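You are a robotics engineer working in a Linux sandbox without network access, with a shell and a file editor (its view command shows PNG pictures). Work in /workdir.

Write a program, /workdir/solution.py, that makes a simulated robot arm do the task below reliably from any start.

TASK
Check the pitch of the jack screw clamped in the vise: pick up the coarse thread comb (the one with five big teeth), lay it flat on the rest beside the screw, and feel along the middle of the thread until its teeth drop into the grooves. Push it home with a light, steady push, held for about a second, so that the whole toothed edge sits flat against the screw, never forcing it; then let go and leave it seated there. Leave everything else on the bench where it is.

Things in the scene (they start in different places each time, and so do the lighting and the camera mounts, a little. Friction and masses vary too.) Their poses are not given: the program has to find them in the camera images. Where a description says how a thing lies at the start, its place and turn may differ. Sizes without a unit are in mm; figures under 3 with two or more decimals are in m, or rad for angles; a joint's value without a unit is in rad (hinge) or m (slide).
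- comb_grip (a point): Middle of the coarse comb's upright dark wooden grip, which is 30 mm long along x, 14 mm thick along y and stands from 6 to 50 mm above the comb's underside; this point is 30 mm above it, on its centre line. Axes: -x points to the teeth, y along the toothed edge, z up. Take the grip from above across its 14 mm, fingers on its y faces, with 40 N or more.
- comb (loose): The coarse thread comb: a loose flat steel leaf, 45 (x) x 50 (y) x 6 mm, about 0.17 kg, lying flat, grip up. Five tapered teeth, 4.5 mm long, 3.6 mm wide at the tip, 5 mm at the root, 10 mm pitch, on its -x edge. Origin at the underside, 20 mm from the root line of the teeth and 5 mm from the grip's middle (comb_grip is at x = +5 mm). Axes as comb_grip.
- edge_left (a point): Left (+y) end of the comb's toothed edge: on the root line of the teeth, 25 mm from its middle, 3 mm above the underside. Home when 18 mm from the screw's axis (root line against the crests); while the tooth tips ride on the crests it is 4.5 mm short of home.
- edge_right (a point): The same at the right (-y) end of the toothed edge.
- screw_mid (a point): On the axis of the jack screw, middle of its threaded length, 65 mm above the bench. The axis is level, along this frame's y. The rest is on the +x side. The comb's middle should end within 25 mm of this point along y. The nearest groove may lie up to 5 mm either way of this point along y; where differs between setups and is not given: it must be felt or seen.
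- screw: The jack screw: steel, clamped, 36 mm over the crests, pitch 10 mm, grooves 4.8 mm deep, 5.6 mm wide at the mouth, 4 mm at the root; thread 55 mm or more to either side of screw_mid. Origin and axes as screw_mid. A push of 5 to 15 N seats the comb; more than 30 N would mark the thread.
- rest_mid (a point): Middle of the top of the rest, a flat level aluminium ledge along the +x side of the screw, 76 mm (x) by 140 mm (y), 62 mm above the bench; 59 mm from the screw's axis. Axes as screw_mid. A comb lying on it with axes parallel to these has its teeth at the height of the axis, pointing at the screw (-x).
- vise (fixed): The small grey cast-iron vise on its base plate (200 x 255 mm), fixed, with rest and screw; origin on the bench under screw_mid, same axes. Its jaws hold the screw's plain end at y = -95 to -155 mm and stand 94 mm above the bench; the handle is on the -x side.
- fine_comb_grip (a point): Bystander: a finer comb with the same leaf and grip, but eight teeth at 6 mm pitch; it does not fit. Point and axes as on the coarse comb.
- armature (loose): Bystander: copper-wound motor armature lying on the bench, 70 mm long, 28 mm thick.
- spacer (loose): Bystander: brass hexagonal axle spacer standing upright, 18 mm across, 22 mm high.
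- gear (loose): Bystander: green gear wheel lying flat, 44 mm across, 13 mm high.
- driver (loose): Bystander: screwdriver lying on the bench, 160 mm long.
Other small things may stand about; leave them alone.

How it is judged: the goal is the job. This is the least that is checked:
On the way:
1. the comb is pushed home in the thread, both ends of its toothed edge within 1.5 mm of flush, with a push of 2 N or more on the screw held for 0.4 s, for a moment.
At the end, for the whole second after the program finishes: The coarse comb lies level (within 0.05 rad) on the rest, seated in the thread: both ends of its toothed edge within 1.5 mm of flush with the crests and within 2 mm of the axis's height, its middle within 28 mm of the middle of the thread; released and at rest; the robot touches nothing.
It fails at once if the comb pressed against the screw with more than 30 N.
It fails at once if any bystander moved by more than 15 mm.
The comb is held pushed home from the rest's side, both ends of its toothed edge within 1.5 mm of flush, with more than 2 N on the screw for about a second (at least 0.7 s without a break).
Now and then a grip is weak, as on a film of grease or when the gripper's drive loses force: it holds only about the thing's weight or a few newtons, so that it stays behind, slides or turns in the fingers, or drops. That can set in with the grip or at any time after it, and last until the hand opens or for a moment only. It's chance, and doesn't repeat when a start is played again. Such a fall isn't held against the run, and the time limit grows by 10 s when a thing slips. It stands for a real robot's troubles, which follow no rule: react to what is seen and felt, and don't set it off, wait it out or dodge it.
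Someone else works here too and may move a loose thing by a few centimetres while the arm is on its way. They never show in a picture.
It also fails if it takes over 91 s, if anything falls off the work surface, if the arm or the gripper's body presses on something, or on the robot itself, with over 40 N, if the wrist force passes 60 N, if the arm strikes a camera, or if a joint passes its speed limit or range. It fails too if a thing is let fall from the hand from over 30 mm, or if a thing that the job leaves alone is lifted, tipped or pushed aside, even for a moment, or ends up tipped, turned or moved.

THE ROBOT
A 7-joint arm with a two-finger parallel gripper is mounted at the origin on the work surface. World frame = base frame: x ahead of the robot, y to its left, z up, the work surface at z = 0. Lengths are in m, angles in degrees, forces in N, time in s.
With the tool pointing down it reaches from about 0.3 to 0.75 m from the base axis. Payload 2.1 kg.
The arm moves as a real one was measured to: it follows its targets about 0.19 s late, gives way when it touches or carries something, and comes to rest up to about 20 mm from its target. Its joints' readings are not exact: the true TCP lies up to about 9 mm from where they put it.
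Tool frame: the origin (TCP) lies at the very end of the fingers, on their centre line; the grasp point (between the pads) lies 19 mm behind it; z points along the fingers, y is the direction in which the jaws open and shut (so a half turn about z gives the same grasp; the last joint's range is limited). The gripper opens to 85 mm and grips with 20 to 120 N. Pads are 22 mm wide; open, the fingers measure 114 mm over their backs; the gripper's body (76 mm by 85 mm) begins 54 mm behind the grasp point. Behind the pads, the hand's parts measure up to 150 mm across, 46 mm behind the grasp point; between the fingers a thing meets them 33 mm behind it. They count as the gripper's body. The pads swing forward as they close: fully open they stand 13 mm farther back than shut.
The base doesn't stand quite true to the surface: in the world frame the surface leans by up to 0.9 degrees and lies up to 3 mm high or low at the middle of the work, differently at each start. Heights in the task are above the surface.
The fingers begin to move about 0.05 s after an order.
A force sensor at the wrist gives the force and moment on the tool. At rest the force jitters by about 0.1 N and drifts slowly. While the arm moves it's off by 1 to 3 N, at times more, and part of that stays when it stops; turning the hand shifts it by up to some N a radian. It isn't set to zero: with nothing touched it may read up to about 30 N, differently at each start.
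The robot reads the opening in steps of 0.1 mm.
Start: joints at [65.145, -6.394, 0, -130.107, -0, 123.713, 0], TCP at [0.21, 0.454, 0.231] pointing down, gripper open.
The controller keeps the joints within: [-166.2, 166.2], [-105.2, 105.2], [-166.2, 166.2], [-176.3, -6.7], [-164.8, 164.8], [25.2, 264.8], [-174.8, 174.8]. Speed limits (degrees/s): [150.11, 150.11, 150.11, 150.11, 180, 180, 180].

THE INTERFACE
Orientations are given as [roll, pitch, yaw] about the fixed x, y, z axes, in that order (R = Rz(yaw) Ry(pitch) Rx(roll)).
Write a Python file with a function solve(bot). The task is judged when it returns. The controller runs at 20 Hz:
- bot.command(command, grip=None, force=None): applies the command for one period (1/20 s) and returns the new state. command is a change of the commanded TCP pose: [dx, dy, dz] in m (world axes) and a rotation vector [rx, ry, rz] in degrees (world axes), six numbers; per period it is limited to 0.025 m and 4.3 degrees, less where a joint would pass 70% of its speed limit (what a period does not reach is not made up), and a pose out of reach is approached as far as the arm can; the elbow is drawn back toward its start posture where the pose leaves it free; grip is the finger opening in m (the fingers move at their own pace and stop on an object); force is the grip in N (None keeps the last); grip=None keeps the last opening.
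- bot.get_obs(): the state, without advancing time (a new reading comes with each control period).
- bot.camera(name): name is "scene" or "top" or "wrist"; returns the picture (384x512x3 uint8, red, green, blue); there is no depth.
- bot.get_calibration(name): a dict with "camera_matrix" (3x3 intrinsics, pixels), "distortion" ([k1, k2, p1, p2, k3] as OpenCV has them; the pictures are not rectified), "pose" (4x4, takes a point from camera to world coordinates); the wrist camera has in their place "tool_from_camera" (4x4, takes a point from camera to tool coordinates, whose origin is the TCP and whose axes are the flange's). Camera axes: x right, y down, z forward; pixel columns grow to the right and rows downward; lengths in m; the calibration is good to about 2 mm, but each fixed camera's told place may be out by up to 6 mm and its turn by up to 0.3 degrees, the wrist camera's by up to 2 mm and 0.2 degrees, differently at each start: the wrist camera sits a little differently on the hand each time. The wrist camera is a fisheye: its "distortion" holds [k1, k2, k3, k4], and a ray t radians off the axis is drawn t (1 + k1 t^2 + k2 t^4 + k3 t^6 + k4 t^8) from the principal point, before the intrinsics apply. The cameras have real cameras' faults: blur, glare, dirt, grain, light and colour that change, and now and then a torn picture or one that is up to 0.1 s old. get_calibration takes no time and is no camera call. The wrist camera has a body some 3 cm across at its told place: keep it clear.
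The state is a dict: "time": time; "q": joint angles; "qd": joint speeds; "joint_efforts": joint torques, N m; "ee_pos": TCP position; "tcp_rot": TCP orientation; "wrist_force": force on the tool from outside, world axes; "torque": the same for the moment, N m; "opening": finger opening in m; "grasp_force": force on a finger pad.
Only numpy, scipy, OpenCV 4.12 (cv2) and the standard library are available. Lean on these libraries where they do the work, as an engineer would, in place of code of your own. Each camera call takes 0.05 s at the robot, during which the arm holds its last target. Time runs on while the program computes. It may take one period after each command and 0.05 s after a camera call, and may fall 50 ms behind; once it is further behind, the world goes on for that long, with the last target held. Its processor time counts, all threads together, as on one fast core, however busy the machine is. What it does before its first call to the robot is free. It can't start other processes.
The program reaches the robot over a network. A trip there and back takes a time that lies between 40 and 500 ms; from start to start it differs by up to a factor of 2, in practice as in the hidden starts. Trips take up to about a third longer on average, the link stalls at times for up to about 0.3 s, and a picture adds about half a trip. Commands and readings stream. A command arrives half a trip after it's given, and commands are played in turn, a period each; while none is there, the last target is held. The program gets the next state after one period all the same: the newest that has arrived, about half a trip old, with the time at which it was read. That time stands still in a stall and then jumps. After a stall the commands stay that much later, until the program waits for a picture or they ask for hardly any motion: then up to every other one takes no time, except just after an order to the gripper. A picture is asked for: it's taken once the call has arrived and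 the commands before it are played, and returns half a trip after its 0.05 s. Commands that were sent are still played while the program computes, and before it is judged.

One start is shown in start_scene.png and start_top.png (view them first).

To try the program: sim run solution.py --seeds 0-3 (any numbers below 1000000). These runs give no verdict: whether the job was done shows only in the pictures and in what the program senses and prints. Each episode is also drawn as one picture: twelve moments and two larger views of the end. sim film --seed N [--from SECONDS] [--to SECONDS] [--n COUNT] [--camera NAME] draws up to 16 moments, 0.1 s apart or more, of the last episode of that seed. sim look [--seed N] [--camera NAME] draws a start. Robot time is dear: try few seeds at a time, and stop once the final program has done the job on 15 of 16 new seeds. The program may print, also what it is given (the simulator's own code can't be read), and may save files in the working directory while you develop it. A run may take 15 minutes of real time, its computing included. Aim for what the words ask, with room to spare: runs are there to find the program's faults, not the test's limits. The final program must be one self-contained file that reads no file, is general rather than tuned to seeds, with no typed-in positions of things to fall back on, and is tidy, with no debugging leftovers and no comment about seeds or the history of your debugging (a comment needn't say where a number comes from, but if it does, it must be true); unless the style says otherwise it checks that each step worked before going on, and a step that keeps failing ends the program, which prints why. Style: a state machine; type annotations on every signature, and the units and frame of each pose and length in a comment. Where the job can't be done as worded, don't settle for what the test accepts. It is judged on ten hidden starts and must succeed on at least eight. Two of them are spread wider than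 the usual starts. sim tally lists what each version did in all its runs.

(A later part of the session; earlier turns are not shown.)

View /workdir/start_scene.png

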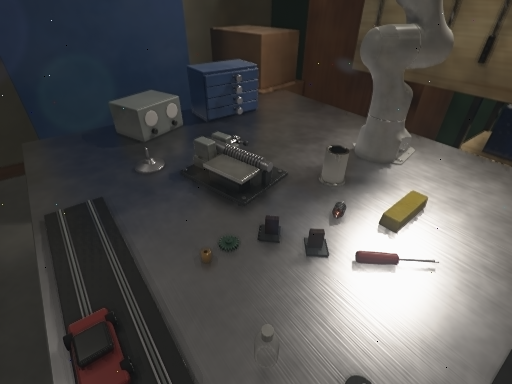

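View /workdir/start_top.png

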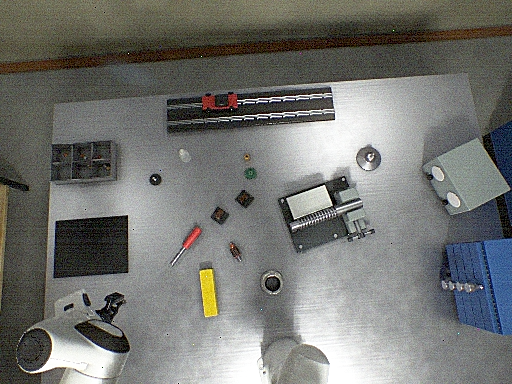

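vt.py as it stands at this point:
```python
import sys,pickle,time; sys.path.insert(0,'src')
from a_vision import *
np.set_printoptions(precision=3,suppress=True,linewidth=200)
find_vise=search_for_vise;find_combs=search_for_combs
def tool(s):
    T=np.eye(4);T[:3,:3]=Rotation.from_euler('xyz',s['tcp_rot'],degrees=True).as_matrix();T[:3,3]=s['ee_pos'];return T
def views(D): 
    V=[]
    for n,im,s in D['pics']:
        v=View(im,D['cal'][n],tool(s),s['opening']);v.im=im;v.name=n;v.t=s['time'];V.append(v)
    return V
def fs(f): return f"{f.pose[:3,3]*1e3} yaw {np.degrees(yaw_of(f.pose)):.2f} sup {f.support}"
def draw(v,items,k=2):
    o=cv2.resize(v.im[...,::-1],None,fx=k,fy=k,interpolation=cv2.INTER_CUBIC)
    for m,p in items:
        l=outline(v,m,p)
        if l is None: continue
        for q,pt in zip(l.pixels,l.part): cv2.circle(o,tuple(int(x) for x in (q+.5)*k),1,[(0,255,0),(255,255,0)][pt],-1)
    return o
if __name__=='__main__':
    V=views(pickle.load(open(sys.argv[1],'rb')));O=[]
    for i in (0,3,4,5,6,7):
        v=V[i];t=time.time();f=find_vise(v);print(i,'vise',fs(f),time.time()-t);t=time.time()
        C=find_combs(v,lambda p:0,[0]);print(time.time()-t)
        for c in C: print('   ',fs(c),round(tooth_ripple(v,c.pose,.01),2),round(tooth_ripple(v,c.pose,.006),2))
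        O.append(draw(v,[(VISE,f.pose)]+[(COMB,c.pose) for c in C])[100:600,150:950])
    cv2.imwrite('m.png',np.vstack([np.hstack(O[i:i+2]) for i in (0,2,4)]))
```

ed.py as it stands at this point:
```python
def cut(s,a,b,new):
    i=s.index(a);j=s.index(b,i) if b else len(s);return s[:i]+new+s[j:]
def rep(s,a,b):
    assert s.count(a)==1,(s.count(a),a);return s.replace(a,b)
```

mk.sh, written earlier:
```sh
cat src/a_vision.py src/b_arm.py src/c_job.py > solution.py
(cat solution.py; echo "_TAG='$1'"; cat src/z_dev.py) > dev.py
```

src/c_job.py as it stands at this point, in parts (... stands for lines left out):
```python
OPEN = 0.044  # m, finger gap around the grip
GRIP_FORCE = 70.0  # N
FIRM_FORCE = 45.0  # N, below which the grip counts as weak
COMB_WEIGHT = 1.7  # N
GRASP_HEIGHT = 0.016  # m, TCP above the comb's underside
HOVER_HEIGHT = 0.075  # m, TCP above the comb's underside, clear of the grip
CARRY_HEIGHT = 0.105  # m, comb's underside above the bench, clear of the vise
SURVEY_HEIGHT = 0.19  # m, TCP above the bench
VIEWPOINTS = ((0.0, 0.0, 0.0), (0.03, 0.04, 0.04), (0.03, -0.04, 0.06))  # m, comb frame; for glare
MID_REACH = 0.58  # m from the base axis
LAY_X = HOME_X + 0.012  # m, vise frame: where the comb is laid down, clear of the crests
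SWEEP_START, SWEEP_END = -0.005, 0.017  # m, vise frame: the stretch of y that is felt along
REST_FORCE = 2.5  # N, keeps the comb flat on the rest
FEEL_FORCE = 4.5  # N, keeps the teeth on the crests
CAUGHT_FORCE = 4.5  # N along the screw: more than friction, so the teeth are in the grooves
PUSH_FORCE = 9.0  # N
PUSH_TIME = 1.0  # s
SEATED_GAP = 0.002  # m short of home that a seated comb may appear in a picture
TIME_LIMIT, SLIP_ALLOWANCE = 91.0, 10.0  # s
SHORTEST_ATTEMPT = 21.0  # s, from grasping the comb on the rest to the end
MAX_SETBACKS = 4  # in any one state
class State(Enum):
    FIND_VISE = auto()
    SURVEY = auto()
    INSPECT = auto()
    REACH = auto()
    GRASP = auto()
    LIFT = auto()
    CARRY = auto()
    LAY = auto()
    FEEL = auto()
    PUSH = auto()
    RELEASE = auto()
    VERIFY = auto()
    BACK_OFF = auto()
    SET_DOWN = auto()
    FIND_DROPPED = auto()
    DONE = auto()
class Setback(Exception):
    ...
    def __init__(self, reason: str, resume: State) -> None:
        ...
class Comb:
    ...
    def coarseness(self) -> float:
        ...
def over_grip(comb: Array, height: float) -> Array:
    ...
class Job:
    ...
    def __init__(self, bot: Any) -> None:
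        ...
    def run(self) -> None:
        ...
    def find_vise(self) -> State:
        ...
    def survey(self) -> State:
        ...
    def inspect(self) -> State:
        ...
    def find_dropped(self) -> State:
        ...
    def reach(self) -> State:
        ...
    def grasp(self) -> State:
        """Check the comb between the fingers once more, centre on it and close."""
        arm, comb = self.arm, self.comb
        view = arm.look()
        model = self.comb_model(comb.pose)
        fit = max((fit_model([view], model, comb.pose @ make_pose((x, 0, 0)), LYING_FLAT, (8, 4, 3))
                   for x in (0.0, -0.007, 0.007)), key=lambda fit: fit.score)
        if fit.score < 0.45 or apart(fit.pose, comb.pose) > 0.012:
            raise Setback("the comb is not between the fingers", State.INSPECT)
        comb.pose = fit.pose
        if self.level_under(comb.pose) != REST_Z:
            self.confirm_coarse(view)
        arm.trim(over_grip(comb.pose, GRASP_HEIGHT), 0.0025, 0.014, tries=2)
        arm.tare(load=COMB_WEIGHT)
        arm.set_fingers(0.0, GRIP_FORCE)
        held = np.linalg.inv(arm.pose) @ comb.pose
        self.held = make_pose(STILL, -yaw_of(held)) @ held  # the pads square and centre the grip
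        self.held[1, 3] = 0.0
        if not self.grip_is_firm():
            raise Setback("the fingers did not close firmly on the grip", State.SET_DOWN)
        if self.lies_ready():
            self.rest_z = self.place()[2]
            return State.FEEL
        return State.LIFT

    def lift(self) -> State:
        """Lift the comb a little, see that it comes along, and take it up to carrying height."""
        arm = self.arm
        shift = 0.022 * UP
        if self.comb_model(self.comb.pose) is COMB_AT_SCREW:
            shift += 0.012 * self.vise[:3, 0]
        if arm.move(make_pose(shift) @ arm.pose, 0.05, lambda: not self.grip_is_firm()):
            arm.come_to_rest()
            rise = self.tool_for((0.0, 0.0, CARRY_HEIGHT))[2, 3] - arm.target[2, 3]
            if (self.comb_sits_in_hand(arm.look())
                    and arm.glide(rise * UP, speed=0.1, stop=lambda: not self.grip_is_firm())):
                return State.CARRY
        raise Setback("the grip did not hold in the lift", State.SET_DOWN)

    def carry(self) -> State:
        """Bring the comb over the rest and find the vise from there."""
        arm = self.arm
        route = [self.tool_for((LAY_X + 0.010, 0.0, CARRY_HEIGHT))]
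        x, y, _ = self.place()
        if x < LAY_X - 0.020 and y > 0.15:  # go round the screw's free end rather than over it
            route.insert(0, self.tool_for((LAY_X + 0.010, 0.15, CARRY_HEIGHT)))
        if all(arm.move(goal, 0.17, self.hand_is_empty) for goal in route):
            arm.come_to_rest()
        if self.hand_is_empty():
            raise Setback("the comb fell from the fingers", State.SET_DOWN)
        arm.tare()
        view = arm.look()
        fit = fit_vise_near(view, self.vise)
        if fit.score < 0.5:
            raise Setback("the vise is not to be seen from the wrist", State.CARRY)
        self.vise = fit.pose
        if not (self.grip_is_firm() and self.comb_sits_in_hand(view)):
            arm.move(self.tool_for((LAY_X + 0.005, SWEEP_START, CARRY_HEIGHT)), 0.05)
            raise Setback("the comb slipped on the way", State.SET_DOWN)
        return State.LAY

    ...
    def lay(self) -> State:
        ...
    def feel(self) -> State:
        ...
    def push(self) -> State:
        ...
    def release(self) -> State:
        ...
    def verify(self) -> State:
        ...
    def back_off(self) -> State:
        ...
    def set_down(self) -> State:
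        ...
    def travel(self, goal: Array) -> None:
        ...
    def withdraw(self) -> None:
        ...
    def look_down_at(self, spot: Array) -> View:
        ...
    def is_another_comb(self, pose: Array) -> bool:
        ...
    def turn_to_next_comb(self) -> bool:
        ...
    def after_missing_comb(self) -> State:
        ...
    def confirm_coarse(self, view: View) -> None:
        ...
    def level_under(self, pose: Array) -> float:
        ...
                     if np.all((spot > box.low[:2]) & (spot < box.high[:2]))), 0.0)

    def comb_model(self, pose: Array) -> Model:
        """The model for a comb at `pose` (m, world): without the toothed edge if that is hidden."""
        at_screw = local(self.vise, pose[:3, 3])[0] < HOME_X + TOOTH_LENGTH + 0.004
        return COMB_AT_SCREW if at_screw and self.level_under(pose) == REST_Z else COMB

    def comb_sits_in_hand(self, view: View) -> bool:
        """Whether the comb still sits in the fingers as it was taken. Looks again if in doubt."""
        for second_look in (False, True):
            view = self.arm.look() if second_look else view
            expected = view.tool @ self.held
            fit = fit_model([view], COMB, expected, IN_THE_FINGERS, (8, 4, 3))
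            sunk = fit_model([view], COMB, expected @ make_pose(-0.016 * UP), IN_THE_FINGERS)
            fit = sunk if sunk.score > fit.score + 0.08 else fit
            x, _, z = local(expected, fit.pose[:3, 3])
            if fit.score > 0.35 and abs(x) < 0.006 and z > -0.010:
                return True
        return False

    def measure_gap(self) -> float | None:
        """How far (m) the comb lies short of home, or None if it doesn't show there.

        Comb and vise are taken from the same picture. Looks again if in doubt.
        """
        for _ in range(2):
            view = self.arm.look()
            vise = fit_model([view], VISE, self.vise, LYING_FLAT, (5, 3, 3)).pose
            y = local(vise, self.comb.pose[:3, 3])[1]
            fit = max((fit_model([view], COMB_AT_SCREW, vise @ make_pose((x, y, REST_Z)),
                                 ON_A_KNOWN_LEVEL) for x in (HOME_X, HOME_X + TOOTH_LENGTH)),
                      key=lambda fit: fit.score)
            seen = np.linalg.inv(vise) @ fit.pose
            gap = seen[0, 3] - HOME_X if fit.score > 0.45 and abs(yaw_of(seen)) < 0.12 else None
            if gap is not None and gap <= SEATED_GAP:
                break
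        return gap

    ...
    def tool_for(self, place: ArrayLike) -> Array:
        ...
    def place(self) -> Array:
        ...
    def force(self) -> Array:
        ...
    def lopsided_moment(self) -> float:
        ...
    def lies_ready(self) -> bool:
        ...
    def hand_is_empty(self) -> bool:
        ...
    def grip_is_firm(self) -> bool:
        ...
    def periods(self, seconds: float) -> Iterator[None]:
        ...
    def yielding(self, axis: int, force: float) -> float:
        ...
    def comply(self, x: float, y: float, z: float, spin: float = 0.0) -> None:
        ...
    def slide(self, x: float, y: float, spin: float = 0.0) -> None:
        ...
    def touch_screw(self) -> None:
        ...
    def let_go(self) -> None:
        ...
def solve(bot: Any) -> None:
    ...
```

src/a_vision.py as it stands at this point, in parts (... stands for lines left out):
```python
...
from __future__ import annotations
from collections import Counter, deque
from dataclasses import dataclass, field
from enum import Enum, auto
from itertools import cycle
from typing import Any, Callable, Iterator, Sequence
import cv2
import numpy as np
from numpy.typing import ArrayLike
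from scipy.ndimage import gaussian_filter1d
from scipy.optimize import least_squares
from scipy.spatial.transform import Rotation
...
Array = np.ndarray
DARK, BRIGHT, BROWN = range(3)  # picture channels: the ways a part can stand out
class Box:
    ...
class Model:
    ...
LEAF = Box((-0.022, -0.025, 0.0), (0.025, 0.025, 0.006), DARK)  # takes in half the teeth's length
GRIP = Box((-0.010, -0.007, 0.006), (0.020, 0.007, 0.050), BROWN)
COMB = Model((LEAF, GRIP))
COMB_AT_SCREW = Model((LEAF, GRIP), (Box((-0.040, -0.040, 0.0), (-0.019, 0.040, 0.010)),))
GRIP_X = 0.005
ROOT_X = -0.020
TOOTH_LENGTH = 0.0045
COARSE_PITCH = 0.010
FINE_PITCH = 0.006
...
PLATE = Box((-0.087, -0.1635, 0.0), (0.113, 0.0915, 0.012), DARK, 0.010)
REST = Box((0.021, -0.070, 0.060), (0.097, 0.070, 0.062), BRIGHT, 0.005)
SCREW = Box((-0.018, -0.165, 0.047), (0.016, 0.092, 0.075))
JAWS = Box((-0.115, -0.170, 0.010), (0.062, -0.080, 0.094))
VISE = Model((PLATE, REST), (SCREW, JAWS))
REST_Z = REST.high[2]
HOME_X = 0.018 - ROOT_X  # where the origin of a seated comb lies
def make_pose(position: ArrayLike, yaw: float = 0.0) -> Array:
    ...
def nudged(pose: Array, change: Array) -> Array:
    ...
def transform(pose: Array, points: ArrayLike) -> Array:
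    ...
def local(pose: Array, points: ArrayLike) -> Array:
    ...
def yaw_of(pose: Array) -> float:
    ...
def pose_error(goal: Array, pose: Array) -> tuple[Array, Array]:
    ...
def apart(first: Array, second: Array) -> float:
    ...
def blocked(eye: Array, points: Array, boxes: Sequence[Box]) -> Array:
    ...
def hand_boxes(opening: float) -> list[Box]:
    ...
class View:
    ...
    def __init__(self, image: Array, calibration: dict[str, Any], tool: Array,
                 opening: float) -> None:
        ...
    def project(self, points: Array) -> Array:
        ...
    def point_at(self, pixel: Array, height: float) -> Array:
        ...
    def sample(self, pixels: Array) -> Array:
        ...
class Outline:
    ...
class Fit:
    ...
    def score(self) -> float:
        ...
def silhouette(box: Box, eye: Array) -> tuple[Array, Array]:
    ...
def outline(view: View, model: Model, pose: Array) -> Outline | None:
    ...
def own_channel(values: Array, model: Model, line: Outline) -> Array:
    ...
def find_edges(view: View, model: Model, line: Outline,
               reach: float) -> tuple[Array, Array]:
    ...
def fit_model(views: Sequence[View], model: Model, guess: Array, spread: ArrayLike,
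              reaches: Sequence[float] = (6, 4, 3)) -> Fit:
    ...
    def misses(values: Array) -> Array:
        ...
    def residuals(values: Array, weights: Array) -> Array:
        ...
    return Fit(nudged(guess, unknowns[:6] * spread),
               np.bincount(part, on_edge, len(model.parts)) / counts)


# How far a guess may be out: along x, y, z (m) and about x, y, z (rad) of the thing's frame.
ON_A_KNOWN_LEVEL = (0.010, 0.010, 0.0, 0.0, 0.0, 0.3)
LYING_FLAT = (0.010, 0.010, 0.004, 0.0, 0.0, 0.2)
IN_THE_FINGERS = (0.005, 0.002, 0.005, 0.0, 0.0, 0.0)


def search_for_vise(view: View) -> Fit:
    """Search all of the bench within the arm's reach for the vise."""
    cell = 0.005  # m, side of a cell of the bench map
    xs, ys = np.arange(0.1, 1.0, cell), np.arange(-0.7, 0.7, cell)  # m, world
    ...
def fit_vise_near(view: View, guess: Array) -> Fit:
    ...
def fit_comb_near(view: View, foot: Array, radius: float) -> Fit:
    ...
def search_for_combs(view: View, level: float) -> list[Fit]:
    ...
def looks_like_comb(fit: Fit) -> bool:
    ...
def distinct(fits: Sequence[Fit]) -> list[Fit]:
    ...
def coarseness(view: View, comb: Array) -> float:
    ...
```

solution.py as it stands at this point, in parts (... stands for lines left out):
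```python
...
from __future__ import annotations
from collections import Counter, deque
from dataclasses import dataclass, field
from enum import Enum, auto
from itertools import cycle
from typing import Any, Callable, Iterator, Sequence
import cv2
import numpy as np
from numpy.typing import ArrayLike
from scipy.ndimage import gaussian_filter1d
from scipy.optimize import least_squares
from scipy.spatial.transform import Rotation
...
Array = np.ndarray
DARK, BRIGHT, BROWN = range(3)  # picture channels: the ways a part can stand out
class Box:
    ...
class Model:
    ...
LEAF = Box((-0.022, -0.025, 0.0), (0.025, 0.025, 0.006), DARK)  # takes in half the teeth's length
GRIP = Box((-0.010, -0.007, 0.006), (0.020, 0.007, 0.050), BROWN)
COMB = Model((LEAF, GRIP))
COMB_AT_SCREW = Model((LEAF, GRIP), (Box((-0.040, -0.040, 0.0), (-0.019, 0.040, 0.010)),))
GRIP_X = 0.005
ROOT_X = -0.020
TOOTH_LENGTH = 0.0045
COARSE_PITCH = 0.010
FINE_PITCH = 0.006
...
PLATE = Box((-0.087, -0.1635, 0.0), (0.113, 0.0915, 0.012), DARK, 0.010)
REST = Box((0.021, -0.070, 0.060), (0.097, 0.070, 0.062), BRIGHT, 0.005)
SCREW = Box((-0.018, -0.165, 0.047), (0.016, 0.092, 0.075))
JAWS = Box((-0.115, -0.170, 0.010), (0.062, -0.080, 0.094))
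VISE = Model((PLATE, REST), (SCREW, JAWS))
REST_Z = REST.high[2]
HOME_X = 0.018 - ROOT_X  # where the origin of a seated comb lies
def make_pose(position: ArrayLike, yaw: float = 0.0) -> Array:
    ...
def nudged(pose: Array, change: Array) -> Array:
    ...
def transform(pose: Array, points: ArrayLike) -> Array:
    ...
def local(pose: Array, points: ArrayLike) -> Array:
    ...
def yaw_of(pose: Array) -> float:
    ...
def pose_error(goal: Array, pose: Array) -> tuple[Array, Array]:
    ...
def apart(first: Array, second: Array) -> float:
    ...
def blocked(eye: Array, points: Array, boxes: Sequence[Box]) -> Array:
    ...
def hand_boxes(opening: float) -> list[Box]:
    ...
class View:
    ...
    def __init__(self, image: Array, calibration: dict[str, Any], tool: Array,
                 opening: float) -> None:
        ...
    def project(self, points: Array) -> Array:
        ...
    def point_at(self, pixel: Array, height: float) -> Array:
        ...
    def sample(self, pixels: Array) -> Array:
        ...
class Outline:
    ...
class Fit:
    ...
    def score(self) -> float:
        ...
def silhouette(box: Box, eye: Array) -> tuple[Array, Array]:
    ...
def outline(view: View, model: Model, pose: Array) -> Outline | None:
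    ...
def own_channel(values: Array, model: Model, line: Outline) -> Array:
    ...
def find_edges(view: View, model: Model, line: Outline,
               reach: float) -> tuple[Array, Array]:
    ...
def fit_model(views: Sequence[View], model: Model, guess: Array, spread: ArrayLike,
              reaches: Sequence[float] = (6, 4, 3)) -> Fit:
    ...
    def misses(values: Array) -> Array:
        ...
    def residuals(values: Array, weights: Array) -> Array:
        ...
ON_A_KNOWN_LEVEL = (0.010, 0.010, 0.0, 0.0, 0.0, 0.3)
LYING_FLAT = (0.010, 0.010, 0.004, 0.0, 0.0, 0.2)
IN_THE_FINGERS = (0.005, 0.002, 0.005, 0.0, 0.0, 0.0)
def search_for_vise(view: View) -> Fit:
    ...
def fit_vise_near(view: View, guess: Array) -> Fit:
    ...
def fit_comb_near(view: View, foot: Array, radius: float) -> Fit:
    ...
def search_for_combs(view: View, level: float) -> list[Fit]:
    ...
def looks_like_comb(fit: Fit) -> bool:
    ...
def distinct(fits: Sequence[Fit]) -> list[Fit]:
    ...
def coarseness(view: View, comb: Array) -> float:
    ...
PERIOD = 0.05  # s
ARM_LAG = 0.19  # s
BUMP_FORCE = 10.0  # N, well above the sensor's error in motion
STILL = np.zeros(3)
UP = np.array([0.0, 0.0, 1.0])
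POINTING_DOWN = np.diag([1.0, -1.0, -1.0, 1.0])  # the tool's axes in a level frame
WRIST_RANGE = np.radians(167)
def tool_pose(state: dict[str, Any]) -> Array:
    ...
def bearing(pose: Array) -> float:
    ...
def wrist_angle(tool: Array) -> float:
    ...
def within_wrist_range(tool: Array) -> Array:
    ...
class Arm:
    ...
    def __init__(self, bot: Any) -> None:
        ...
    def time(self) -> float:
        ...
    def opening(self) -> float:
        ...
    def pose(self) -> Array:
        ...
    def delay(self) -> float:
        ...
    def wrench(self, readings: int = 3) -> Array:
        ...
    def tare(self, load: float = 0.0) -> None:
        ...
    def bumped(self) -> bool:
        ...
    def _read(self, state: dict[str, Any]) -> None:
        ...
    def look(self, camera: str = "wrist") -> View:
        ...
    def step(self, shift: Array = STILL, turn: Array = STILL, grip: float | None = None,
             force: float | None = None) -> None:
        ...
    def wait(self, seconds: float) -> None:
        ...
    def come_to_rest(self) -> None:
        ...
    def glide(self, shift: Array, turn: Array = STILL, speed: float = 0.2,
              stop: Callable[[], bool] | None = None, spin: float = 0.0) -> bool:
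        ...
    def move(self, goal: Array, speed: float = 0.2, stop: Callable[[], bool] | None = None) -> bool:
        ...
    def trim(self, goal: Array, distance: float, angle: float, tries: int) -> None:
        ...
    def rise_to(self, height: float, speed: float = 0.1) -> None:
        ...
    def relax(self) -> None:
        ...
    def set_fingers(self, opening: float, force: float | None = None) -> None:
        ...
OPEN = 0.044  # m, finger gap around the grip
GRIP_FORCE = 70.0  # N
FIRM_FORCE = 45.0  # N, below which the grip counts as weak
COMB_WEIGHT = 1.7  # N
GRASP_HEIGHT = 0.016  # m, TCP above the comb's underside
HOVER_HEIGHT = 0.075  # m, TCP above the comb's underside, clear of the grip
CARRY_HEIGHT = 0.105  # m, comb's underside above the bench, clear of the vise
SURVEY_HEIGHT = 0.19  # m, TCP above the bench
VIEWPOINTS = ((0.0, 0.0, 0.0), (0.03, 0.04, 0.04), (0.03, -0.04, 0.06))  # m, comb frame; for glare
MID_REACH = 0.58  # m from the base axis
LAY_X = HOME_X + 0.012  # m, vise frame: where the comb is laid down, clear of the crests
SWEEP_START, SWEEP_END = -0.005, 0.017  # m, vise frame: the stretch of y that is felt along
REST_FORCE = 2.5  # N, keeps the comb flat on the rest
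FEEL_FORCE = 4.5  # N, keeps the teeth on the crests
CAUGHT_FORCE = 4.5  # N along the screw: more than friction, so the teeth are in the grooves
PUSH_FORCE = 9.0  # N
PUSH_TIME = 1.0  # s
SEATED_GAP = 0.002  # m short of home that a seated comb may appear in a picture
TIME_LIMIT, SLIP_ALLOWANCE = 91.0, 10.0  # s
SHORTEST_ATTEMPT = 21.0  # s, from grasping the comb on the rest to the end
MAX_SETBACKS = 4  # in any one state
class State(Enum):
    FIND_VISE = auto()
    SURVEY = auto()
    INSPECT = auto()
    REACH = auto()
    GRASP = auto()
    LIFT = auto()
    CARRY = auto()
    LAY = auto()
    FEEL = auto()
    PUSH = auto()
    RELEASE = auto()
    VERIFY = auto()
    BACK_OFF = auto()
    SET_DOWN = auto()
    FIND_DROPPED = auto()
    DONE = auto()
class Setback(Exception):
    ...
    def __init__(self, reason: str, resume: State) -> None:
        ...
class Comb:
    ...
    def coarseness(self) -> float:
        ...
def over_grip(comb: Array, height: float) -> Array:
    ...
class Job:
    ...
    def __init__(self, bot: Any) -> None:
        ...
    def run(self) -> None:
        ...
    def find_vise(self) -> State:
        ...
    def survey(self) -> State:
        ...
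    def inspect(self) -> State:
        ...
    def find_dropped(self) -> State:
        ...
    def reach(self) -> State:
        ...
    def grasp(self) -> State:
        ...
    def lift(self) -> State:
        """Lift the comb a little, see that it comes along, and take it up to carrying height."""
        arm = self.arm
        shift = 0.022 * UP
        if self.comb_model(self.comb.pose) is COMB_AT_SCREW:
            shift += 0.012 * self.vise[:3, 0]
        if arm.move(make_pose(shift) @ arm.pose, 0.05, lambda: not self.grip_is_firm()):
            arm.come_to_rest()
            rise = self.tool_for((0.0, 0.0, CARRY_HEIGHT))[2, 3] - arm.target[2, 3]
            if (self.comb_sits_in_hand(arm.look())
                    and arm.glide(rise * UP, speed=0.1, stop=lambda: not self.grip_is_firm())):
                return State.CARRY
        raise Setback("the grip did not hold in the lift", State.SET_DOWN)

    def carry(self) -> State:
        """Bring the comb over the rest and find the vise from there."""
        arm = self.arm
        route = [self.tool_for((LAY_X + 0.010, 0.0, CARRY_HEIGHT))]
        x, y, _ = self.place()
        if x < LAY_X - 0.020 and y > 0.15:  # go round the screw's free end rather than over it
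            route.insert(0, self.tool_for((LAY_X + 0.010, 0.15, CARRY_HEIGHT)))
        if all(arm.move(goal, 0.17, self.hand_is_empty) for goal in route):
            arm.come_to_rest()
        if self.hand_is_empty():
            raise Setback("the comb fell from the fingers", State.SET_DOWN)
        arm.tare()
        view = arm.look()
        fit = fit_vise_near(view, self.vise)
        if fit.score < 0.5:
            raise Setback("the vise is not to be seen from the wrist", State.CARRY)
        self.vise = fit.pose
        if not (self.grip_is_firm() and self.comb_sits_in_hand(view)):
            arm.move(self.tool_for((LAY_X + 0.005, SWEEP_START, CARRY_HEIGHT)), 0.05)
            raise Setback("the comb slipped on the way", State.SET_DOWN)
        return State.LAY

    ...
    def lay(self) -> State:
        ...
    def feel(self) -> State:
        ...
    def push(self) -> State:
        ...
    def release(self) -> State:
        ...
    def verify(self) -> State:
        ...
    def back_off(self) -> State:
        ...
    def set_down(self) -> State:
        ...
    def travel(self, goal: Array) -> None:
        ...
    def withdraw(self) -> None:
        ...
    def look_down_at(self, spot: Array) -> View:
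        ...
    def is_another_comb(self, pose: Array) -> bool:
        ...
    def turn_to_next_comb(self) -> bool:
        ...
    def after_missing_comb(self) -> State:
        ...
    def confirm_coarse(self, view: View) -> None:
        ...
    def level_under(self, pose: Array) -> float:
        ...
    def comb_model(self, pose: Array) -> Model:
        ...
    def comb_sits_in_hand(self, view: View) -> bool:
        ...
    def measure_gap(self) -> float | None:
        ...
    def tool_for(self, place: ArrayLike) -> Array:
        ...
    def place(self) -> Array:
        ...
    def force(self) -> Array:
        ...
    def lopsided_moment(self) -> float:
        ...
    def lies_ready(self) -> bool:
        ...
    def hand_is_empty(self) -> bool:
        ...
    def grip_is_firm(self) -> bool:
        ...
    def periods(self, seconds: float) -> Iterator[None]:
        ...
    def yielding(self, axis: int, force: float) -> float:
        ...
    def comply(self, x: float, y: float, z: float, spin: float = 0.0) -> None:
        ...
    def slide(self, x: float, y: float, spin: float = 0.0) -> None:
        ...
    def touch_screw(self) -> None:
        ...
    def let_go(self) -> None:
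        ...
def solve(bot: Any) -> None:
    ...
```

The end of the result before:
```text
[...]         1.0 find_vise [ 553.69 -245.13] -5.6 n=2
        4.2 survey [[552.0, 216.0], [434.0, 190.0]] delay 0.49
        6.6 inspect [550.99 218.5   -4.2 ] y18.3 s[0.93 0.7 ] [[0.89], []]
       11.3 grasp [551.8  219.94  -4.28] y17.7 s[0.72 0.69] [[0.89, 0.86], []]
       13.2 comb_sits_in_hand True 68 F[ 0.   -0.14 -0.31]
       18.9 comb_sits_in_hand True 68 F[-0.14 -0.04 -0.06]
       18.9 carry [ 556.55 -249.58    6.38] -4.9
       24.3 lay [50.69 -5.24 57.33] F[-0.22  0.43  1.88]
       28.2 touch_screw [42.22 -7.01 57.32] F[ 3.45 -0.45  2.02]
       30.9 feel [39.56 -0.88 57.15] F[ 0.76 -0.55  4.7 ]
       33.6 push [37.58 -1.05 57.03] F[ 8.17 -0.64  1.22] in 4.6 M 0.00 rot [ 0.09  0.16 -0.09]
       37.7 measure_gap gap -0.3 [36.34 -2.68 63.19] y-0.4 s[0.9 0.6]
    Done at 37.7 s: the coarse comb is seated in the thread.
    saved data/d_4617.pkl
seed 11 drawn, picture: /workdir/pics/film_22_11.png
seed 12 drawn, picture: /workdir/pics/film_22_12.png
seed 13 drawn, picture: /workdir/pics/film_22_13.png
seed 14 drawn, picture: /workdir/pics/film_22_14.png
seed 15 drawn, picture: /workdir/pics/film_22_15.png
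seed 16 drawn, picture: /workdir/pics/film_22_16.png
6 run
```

```bash
cd /workdir; cat > v6.py <<'E'
from vt import *
import glob
O=[]
for f in sorted(glob.glob('data/[b-z]_*.pkl')):
    D=pickle.load(open(f,'rb'));V=views(D)
    for t,n,vise,held,comb,z in D['marks']:
        if n!='comb_sits_in_hand':continue
        v=min(V,key=lambda v:abs(v.t-t));e=v.tool@held
        a=fit_model([v],COMB,e,IN_THE_FINGERS,(8,4,3));b=fit_model([v],COMB,e@make_pose((0,0,-.016)),IN_THE_FINGERS)
        c=fit_model([v],COMB,e,(.003,.002,.0008,0,0,0),(5,3))
        d=fit_model([v],COMB,e@make_pose((0,0,-.018)),(.003,.002,.0008,0,0,0),(5,3))
        print(f,round(t,1),*[f"{local(e,q.pose[:3,3])*1e3} {q.score:.2f} |" for q in (a,b,c,d)])
        if '5100' in f:O.append(draw(v,[(COMB,a.pose)],4)[660:1100,940:1340])
cv2.imwrite('m.png',np.hstack(O[:4]))
E
sed -i 's/precision=3/precision=1/' vt.py; OPENBLAS_NUM_THREADS=1 python3 v6.py;sed -i 's/precision=1/precision=2/' vt.py
```

View /workdir/m.png

```text
data/b_5937.pkl 13.8 [ 0.6 -2.5 -1.7] 0.50 | [ 3.9 -1.3 -9.8] 0.49 | [ 0.1 -2.6 -0.1] 0.51 | [  6.6   0.  -17.9] 0.46 |
data/b_5937.pkl 18.3 [ 2.8 -1.6 -3.8] 0.68 | [ 2.9 -1.3 -5.8] 0.67 | [ 0.5 -2.1 -0.2] 0.69 | [  6.8   0.3 -17.9] 0.65 |
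data/b_8742.pkl 12.9 [-1.  -1.5  5.6] 0.83 | [-0.9 -1.4  5.1] 0.84 | [ 0.9 -0.5  0.6] 0.84 | [  6.4   1.2 -17.8] 0.49 |
data/b_8742.pkl 17.0 [ 1.1  0.4 -1.7] 0.84 | [ 1.   0.5 -2.4] 0.85 | [ 0.3  0.2 -0.2] 0.84 | [  6.1   1.9 -17.7] 0.54 |
data/b_9161.pkl 13.2 [ 0.2 -0.8 -3.1] 0.74 | [ 1.1 -0.2 -6. ] 0.70 | [-0.9 -1.2 -0.2] 0.74 | [  5.2   1.5 -17.9] 0.70 |
data/b_9161.pkl 17.7 [ 1.5 -0.2 -4.2] 0.78 | [ 2.1  0.3 -6.8] 0.75 | [-0.3 -0.8 -0.2] 0.82 | [  6.1   1.9 -17.8] 0.73 |
data/c_0164.pkl 13.9 [ 1.  -1.7 -3.1] 0.70 | [ 1.7 -1.4 -5.3] 0.67 | [-0.2 -2.  -0.2] 0.69 | [  6.6   0.4 -17.9] 0.69 |
data/c_0164.pkl 18.6 [ 3.1 -1.4 -3.3] 0.72 | [ 3.1 -1.2 -4.6] 0.72 | [ 1.9 -1.8 -0.2] 0.74 | [  7.6   0.6 -17.9] 0.80 |
data/c_0902.pkl 14.5 [ 1.3  0.4 -1.8] 0.48 | [ -3.5   2.2 -12. ] 0.47 | [ 0.4  0.2 -0.2] 0.54 | [ -2.4   1.2 -17.9] 0.36 |
data/c_0902.pkl 20.7 [ 1.8  0.3 -0.5] 0.76 | [ 2.5  0.5 -2.8] 0.81 | [ 1.6  0.1 -0.1] 0.76 | [  1.    0.9 -17.8] 0.42 |
data/c_1213.pkl 24.6 [-0.5  0.4  0.1] 0.85 | [ 0.7  1.2 -3.9] 0.85 | [-0.4  0.4 -0. ] 0.85 | [  4.2   2.1 -17.7] 0.56 |
data/c_1213.pkl 28.9 [ 1.9  0.3 -0.9] 0.66 | [ 0.8  0.8 -4.4] 0.78 | [ 1.6  0.2 -0.1] 0.66 | [  4.7   2.  -17.9] 0.57 |
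data/c_3517.pkl 17.0 [-1.2  1.1  1.8] 0.80 | [  1.7   1.2 -10.3] 0.65 | [-0.5  1.3  0.1] 0.81 | [  3.7   1.6 -17.8] 0.64 |
data/c_3517.pkl 22.2 [-1.3  0.8  1.8] 0.78 | [-1.9  0.9  2. ] 0.80 | [0.6 1.2 0.1] 0.75 | [  3.2   1.3 -17.8] 0.36 |
data/c_9160.pkl 17.8 [-0.7 -1.  -1.7] 0.68 | [-0.1 -0.7 -3.5] 0.66 | [-1.3 -1.3 -0.1] 0.66 | [  5.7   1.4 -17.9] 0.62 |
data/c_9160.pkl 24.3 [ 0.8 -0.5 -2.1] 0.83 | [ 1.1 -0.4 -3.1] 0.82 | [ 0.5 -0.9 -0.3] 0.83 | [  7.    1.7 -17.8] 0.80 |
data/c_9160.pkl 42.7 [ 1.6 -0.6  0. ] 0.82 | [ 0.1 -0.8  0.8] 0.82 | [ 1.2 -0.6  0. ] 0.82 | [  6.5   1.4 -17.8] 0.55 |
data/c_9160.pkl 44.2 [ 1.6 -0.9  0.8] 0.83 | [ 0.5 -0.9  0.9] 0.85 | [ 1.4 -0.7  0.2] 0.84 | [  7.6   1.6 -17.8] 0.66 |
data/c_9360.pkl 14.0 [-4.7 -0.1 -0.5] 0.51 | [-3.3  0.2 -4.1] 0.50 | [ 1.7 -0.3  0.1] 0.55 | [  0.2   0.4 -17.8] 0.54 |
data/c_9360.pkl 19.4 [ 4.2 -0.8 -1.4] 0.48 | [ 1.5 -0.7 -1.6] 0.46 | [ 0.9 -1.  -0.1] 0.46 | [  7.5   1.2 -17.9] 0.35 |
data/d_0810.pkl 17.3 [-0.4 -0.2 -1.3] 0.63 | [ 1.3  0.5 -6.9] 0.72 | [-1.  -0.4 -0.1] 0.61 | [  5.8   2.5 -17.9] 0.65 |
data/d_0810.pkl 25.1 [ 1.8  0.4 -2.1] 0.79 | [ 2.   0.7 -4.6] 0.84 | [ 1.   0.1 -0.3] 0.78 | [  5.6   2.2 -17.9] 0.56 |
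data/d_3754.pkl 15.0 [ 0.5  0.5 -0.8] 0.82 | [ 0.8  0.9 -2.2] 0.85 | [ 0.2  0.4 -0.1] 0.82 | [  5.7   2.4 -17.7] 0.74 |
data/d_3754.pkl 19.8 [1.9 0.2 0.1] 0.72 | [ 0.3  0.6 -3. ] 0.72 | [-0.   0.2 -0. ] 0.70 | [  3.2   0.6 -17.8] 0.36 |
data/d_4617.pkl 13.2 [-0.5 -0.3  2. ] 0.83 | [-0.4 -0.3  1.6] 0.84 | [ 0.3 -0.1  0.2] 0.85 | [  6.7   2.3 -17.8] 0.72 |
data/d_4617.pkl 18.9 [-1.1 -0.3  2.7] 0.85 | [-1.1 -0.2  2.3] 0.81 | [0.1 0.1 0.2] 0.82 | [  6.4   1.7 -17.9] 0.62 |
data/d_5100.pkl 16.7 [-6.8 -1.6  0.3] 0.43 | [-6.8 -1.5 -0.3] 0.42 | [-0.5 -1.6  0. ] 0.37 | [ -0.6  -0.  -18. ] 0.39 |
data/d_5100.pkl 24.3 [ 1.4 -1.9 -2.3] 0.34 | [-5.  -1.5 -5.3] 0.38 | [ 0.3 -2.  -0.2] 0.34 | [  0.3   0.5 -17.9] 0.40 |
data/d_5100.pkl 32.4 [ 0.7 -1.6 -0. ] 0.40 | [-6.4 -1.5 -0.3] 0.42 | [ 0.9 -1.6 -0. ] 0.40 | [  0.    0.2 -17.9] 0.28 |
data/d_5100.pkl 38.5 [ 1.1 -1.4  0.3] 0.54 | [ 1.7 -1.2 -1.1] 0.53 | [ 1.2 -1.4  0. ] 0.54 | [  6.7   0.4 -17.9] 0.28 |
data/d_5802.pkl 12.5 [ 2.7  0.6 -1. ] 0.80 | [-3.5  1.3 -4.3] 0.42 | [ 2.3  0.5 -0. ] 0.81 | [ -0.3   1.4 -17.9] 0.46 |
data/d_5802.pkl 17.2 [-0.7  0.8  2. ] 0.81 | [  3.4   1.  -14.6] 0.56 | [-0.1  1.   0.1] 0.83 | [  4.4   1.2 -17.9] 0.56 |
data/d_8696.pkl 15.7 [-4.2 -0.4 -1.7] 0.56 | [-3.8 -0.2 -2.8] 0.57 | [-1.8 -0.6 -0.1] 0.45 | [  1.2   0.7 -17.8] 0.49 |
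data/d_8696.pkl 23.3 [ 4.4  0.4 -2.5] 0.83 | [ 0.9  0.6 -5.1] 0.60 | [-0.   0.  -0.1] 0.61 | [  4.4   0.8 -17.8] 0.49 |
```

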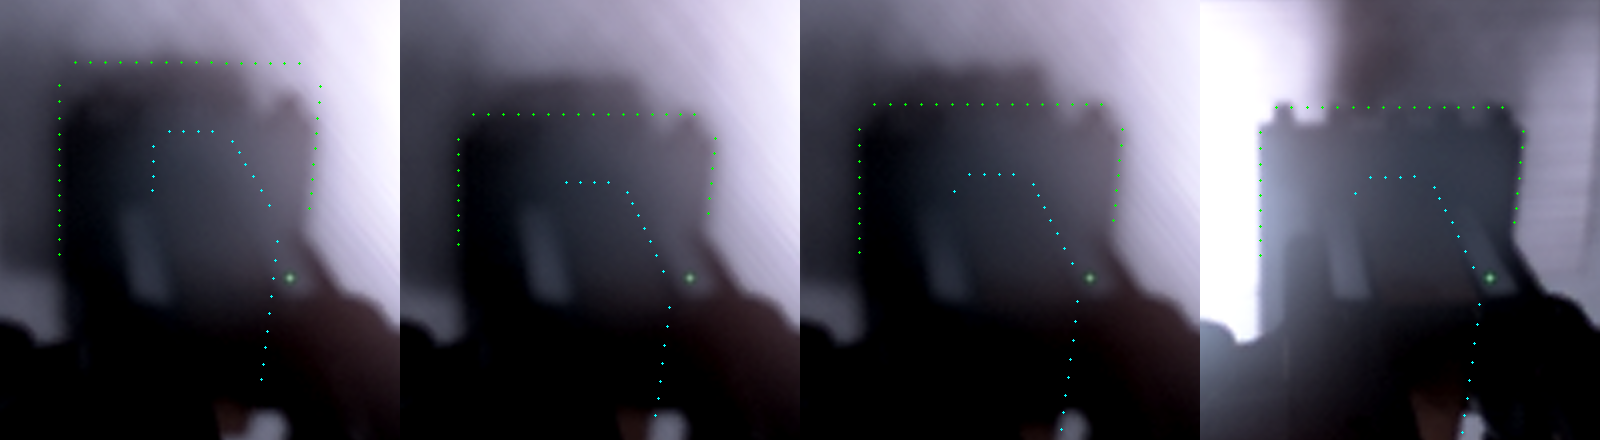

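```bash
cd /workdir; python3 - <<'E'
from ed import *
s=open('src/c_job.py').read()
s=cut(s,"    def lift(self)","    def carry",'''    def lift(self) -> State:
        """Take the comb up to carrying height and see that it has come along."""
        arm = self.arm
        goal = arm.pose
        if self.comb_model(self.comb.pose) is COMB_AT_SCREW:
            goal[:3, 3] += 0.020 * self.vise[:3, 0]
        goal[2, 3] = self.tool_for((0.0, 0.0, CARRY_HEIGHT))[2, 3]
        if arm.move(goal, 0.06, lambda: not self.grip_is_firm()):
            arm.come_to_rest()
            if self.grip_is_firm() and not self.comb_has_shifted(arm.look()):
                return State.CARRY
        raise Setback("the grip did not hold in the lift", State.SET_DOWN)

''')
s=rep(s,"if not (self.grip_is_firm() and self.comb_sits_in_hand(view)):","if not self.grip_is_firm() or self.comb_has_shifted(view):")
s=cut(s,"    def comb_sits_in_hand","    def measure_gap",'''    def comb_has_shifted(self, view: View) -> bool:
        """Whether this view and a second one clearly show the comb out of place in the fingers.

        From the camera, sinking and tipping both look much like a shift along the comb's x.
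        """
        for second_look in (False, True):
            view = self.arm.look() if second_look else view
            expected = view.tool @ self.held
            fits = {x: fit_model([view], COMB, expected @ make_pose((x, 0, 0)), IN_THE_FINGERS, (5, 3))
                    for x in (0.0, -0.006, 0.006, -0.012, 0.012)}
            fit = fits[max(fits, key=lambda x: fits[x].score - 0.08 * bool(x))]
            if fit.score < 0.5 or -0.004 < local(expected, fit.pose[:3, 3])[0] < 0.0055:
                return False
        return True

''')
s=rep(s,"        if fit.score < 0.45 or apart(fit.pose, comb.pose) > 0.012:","        needed = 0.3 if self.setbacks[State.GRASP] else 0.45  # then it was seen again from above\n        if fit.score < needed or apart(fit.pose, comb.pose) > 0.012:")
open('src/c_job.py','w').write(s)
s=open('src/a_vision.py').read()
s=rep(s,"(0.005, 0.002, 0.005, 0.0, 0.0, 0.0)","(0.003, 0.002, 0.001, 0.0, 0.0, 0.0)")
open('src/a_vision.py','w').write(s)
s=open('src/z_dev.py').read()
s=s.replace('comb_sits_in_hand','comb_has_shifted')
open('src/z_dev.py','w').write(s)
E
cat > src/z_inject.py <<'E'
_I=dict(state=None,t0=0,on=False,done=False)
def _inj():
    for n in ('lift','carry','feel','push','lay'):
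        def mk(n,f):
            def g(j): _I['state']=n;_I['t0']=j.arm.time; return f(j)
            return g
        setattr(Job,n,mk(n,getattr(Job,n)))
    c=_Rec.command
    def command(s,cm,grip=None,force=None):
        key='%04d'%(abs(s.D['cal']['top']['pose'][0][3])*1e6%1e4)
        st,dt,dur,gap=_PLAN[key];t=s.b.get_obs()['time']
        if grip is not None: _I['on']=False
        elif not _I['done'] and _I['state']==st and t>=_I['t0']+dt:
            _I.update(on=True,done=True,end=t+dur);grip=gap;print('  INJECT',t)
        elif _I['on'] and t>_I['end']: grip=0.;_I['on']=False;_I['fake']=t+.4
        r=dict(c(s,cm,grip,force))
        if _I['on'] or t<_I.get('fake',0): r.update(opening=.0132,grasp_force=68.)
        return r
    _Rec.command=command
_inj()
_PLAN={'8742':('lift',0,1.4,.016),'9161':('feel',4.,99,.0142),'2675':('carry',.6,.5,.017)}
E
sh mk.sh e; cat dev.py src/z_inject.py > inject.py; sim run inject.py --seeds 0,2,4
```

```text
seed 0: ran (52.76 s, 2.13 s of it while the program computed)
  peaks (forces smoothed over 0.04 s; joint_speed as a share of its limit): {'wrist_N': 8.96, 'joint_speed': 0.39}
  printed:
        0.8 find_vise [506.22 -41.21] -17.1 n=2
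        4.3 survey [[459.0, 218.0], [662.0, 184.0]] delay 0.40
        7.3 inspect [457.1  224.62   2.27] y-49.6 s[0.89 0.92] [[0.9], []]
       11.3 grasp [460.96 221.05   3.48] y-47.2 s[0.59 0.43] [[0.9, 0.91], []]
      INJECT 11.3333
    13.7 s, LIFT: the grip did not hold in the lift.
       15.0 set_down [-125.47  244.61   98.14] F[-0.01 -0.16  1.56]
       18.1 find_dropped [-93.29 255.52 172.62] F[-0.45  0.46  1.53]
       21.1 inspect [461.96 227.41   2.19] y-49.3 s[0.9  0.89] [[0.9, 0.91], []]
       26.1 grasp [464.9  224.13   3.89] y-47.7 s[0.65 0.39] [[0.9, 0.91, 0.92], []]
       29.1 comb_has_shifted False 68 F[ 0.33  0.07 -0.04]
       33.0 comb_has_shifted False 68 F[-0.02 -0.09  0.07]
       33.0 carry [502.93 -51.93   1.86] -15.5
       37.5 lay [50.4  -5.63 63.92] F[-0.26 -0.06  1.85]
       41.2 touch_screw [39.85 -4.64 64.03] F[3.49 0.93 1.41]
       44.0 feel [37.34 -0.47 63.86] F[ 3.01 -1.14  4.79]
       47.6 push [35.02 -0.68 63.72] F[ 8.76 -0.57  0.7 ] in 4.8 M -0.01 rot [-0.03 -0.    0.48]
       51.3 measure_gap gap -1.3 [36.44 -2.37 62.66] y0.2 s[0.81 0.84]
    Done at 51.3 s: the coarse comb is seated in the thread.
    saved data/e_8742.pkl
seed 2: ran (47.65 s, 1.18 s of it while the program computed)
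  peaks (forces smoothed over 0.04 s; joint_speed as a share of its limit): {'wrist_N': 7.84, 'joint_speed': 0.24}; upsets: ['comb was moved 19 mm at 3.2 s']
  printed:
        0.8 find_vise [ 431.  -228.4] -14.1 n=2
        4.3 survey [[696.0, 146.0], [509.0, 166.0]] delay 0.38
        6.7 inspect [693.4  147.04  -0.36] y-14.1 s[0.87 0.77] [[0.74], []]
       10.5 grasp [692.   147.96   3.5 ] y-13.8 s[0.77 0.59] [[0.74, 0.73], []]
    10.9 s, LIFT: the grip did not hold in the lift.
       12.0 set_down [161.54 429.14   1.96] F[ 0.14 -0.1   1.71]
       14.3 grasp [690.68 146.68   6.76] y-12.7 s[0.71 0.54] [[0.74, 0.73, 0.72], []]
       17.0 comb_has_shifted False 68 F[ 0.06  0.18 -0.1 ]
       20.7 comb_has_shifted False 68 F[ 0.09  0.19 -0.02]
       20.7 carry [ 424.19 -237.64   -1.03] -13.7
       25.6 lay [50.73 -4.21 60.74] F[-0.35  0.09  1.95]
       29.1 touch_screw [40.55 -4.77 60.66] F[ 3.45 -0.03  1.53]
      INJECT 29.6583
       30.1 feel [37.87 -3.75 59.11] F[ 2.01 -0.75  1.79]
       30.2 push [32.92 -2.43 55.94] F[-0.15  0.05  1.66] in 7.6 M 0.00 rot [-0.07 -0.08 -0.34]
    30.2 s, PUSH: the comb is sliding in the fingers.
       31.5 set_down [31.95 -1.04 55.39] F[0.21 0.22 1.49]
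       34.1 grasp [ 465.48 -249.51   56.99] y-13.8 s[0.53 0.72] [[0.74, 0.73, 0.72], []]
       37.0 touch_screw [38.67 -2.6  57.93] F[ 4.09 -0.33  1.53]
       40.2 feel [38.65 -1.82 57.89] F[ 4.43 -4.51  2.35]
       42.6 push [38.42 -2.01 57.97] F[ 7.76 -0.29  2.23] in 0.3 M 0.00 rot [0.3  0.27 0.01]
       46.2 measure_gap gap -0.3 [36.82 -3.79 62.86] y-0.4 s[0.98 0.73]
    Done at 46.2 s: the coarse comb is seated in the thread.
    saved data/e_9161.pkl
seed 4: ran (53.46 s, 2.67 s of it while the program computed)
  peaks (forces smoothed over 0.04 s; joint_speed as a share of its limit): {'wrist_N': 7.97, 'joint_speed': 0.34}
  printed:
        0.9 find_vise [ 516.22 -192.39] -14.9 n=2
        4.9 survey [[539.0, 133.0], [626.0, 214.0]] delay 0.51
        7.6 inspect [535.72 137.6   -1.06] y5.9 s[0.88 0.83] [[0.71], []]
       11.1 grasp [535.74 138.93  -0.63] y6.2 s[0.64 0.63] [[0.71, 0.69], []]
       14.0 comb_has_shifted False 68 F[-0.23  0.16 -0.04]
      INJECT 14.65
       15.8 carry [ 516.22 -192.39    0.  ] -14.9
    15.8 s, CARRY: the comb fell from the fingers.
       17.1 set_down [ 58.93 149.86 102.08] F[-0.27  0.07  1.79]
       19.7 find_dropped [ 92.45 159.63 170.01] F[-0.2   0.15  1.59]
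       23.4 inspect [577.71  46.84  -1.29] y6.6 s[0.89 0.84] [[0.71, 0.69], []]
       27.7 grasp [577.84  48.9   -2.19] y5.7 s[0.65 0.69] [[0.71, 0.69, 0.88], []]
       30.6 comb_has_shifted False 68 F[ 0.15 -0.04 -0.25]
       34.2 comb_has_shifted False 68 F[-0.08 -0.08 -0.03]
       34.2 carry [ 520.23 -202.13    1.86] -13.9
       39.1 lay [50.33 -4.51 60.43] F[-0.43  0.24  1.98]
       42.8 touch_screw [40.05 -5.45 60.4 ] F[ 3.32 -0.24  1.98]
       44.9 feel [37.87 -0.92 60.26] F[ 0.72 -0.7   4.57]
       48.2 push [35.45 -1.36 60.19] F[7.86 0.03 1.51] in 4.6 M 0.00 rot [ 0.23  0.32 -0.04]
       52.0 measure_gap gap 0.4 [38.08 -2.73 62.52] y1.9 s[0.76 0.7 ]
    Done at 52.0 s: the coarse comb is seated in the thread.
    saved data/e_2675.pkl
seed 0 drawn, picture: /workdir/pics/film_25_0.png
seed 2 drawn, picture: /workdir/pics/film_25_2.png
seed 4 drawn, picture: /workdir/pics/film_25_4.png
3 run
```

```bash
cd /workdir; cat > v7.py <<'E'
from vt import *
import glob
O=[]
for f in sorted(glob.glob('data/[d-z]_*.pkl')):
    D=pickle.load(open(f,'rb'));V=views(D)
    for t,n,vise,held,comb,z in D['marks']:
        if n!='inspect':continue
        v=[v for v in V if v.t>t+.5][0]
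        F=[fit_model([v],COMB,comb@make_pose((x,0,0)),sp,r) for x,sp,r in((0,LYING_FLAT,(8,4,3)),(0,(.002,.002,.001,0,0,.02),(4,3)),(.007,(.002,.002,.001,0,0,.02),(4,3)),(-.007,(.002,.002,.001,0,0,.02),(4,3)))]
        print(f,round(t,1),*[f"{(local(comb,q.pose[:3,3])*1e3).round(1)} {q.score:.2f} |" for q in F])
        O.append(draw(v,[(COMB,F[1].pose)],3)[500:880,680:1060])
while len(O)%4:O.append(O[0]*0)
cv2.imwrite('m.png',np.vstack([np.hstack(O[i:i+4]) for i in range(0,len(O),4)]))
E
OPENBLAS_NUM_THREADS=1 python3 v7.py
```

View /workdir/m.png

```text
data/d_0810.pkl 10.2 [ 0.9 -1.4 -2. ] 0.67 | [-0.3 -1.5  0.2] 0.56 | [ 1.  -1.5 -0.2] 0.64 | [-5.5 -1.3  0. ] 0.34 |
data/d_3754.pkl 8.5 [0.7 0.2 1.4] 0.78 | [0.8 0.3 0.2] 0.76 | [ 3.1  0.3 -0.2] 0.75 | [-3.7  0.4 -0.2] 0.50 |
data/d_4617.pkl 6.6 [1.  1.1 0.4] 0.71 | [1.  1.  0.2] 0.70 | [6.1 0.6 0.2] 0.40 | [-2.9  0.5  0.3] 0.39 |
data/d_5100.pkl 9.5 [-0.4  0.  -1.1] 0.62 | [-0.5 -0.2 -0.5] 0.62 | [ 5.  -0.2 -0.8] 0.45 | [-2.7  0.  -0.7] 0.48 |
data/d_5802.pkl 7.0 [ 0.3  1.4 -0.9] 0.66 | [-0.   1.1 -0. ] 0.68 | [ 3.1  0.9 -0.3] 0.61 | [-3.1  1.3 -0.1] 0.45 |
data/d_8696.pkl 10.1 [ 0.9 -2.  -0.7] 0.69 | [ 0.5 -1.7 -0.2] 0.66 | [ 3.9 -1.6 -0.5] 0.45 | [-7.7 -1.7 -0.4] 0.38 |
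data/e_2675.pkl 7.6 [-0.1  1.5 -0.1] 0.66 | [-0.1  1.3 -0. ] 0.67 | [ 4.5  1.2 -0. ] 0.45 | [-2.9  1.   0.3] 0.43 |
data/e_2675.pkl 23.4 [-0.   2.  -0.6] 0.72 | [-0.2  1.7 -0. ] 0.69 | [ 4.7  1.6 -0.2] 0.48 | [-2.4  1.5  0.3] 0.55 |
data/e_8742.pkl 7.3 [-1.9  0.2  2.9] 0.76 | [-0.8  0.5  0.7] 0.75 | [6.7 0.3 0.3] 0.54 | [-2.9  0.5  0.5] 0.46 |
data/e_8742.pkl 21.1 [-3.  -0.4  3.8] 0.79 | [-1.9  0.1  1.5] 0.80 | [ 5.5 -0.   0.1] 0.55 | [-2.8  0.2  0.3] 0.62 |
data/e_9161.pkl 6.7 [-1.6  0.6  3.4] 0.69 | [-0.3  1.1  0.3] 0.70 | [ 4.3  1.  -0. ] 0.30 | [-3.1  0.7  0.6] 0.43 |
```

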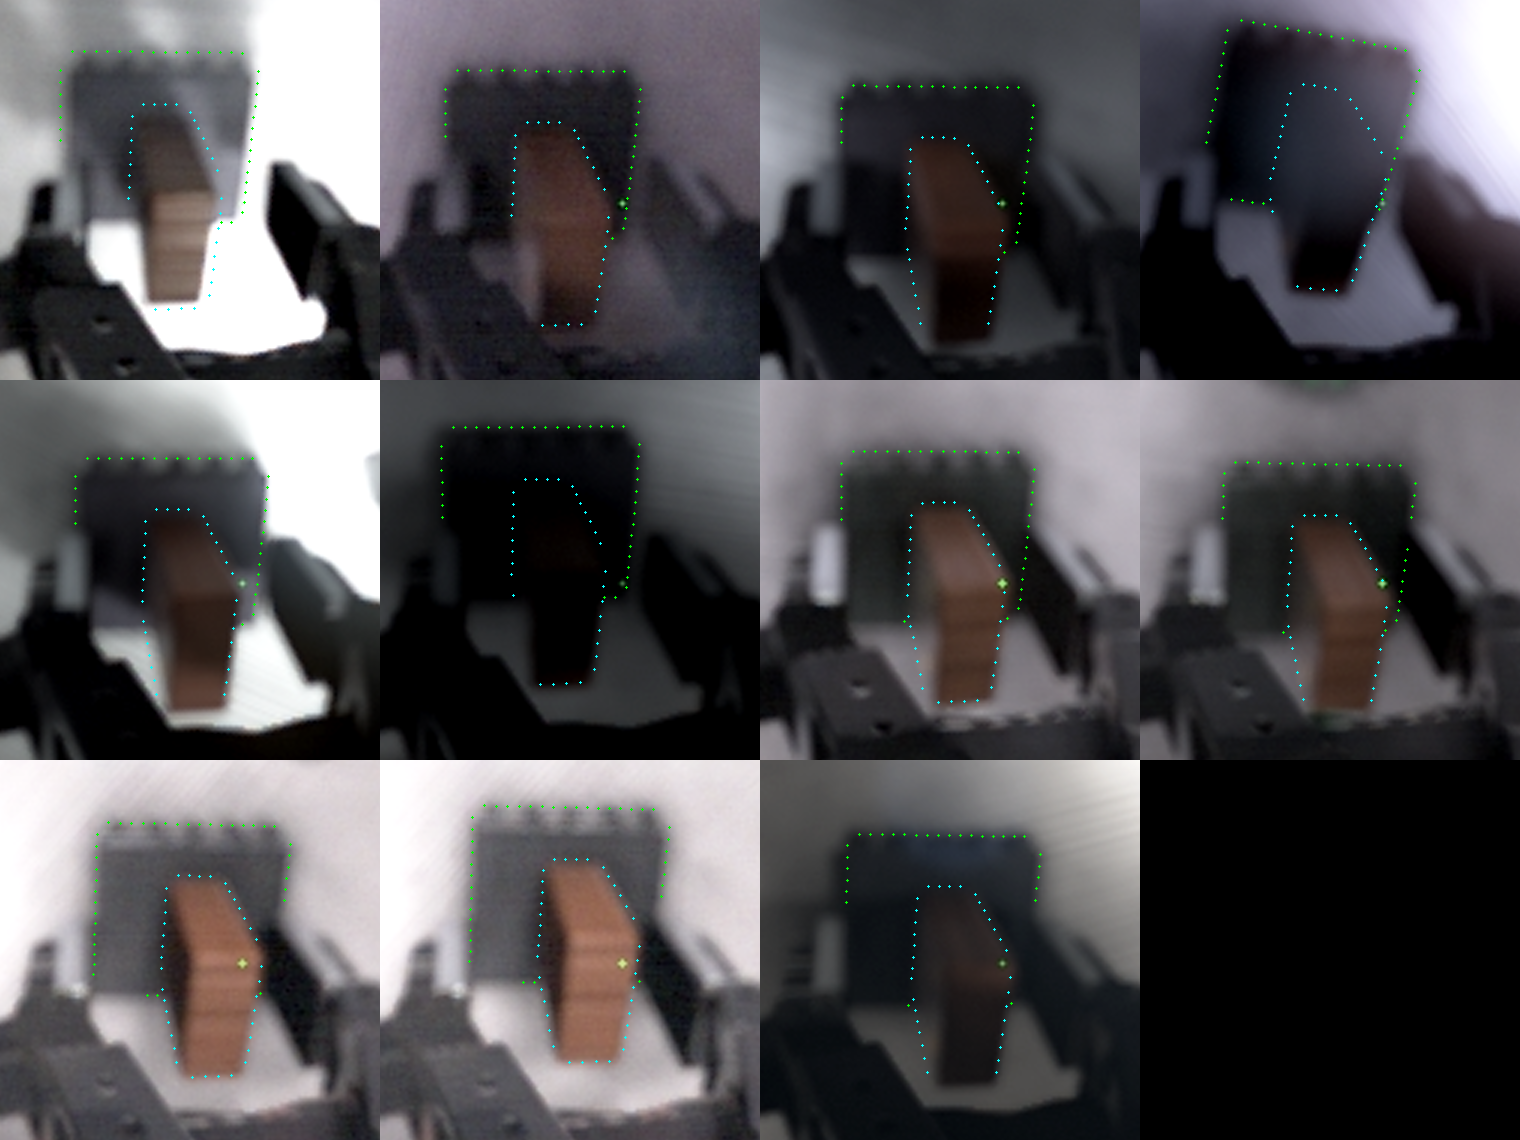

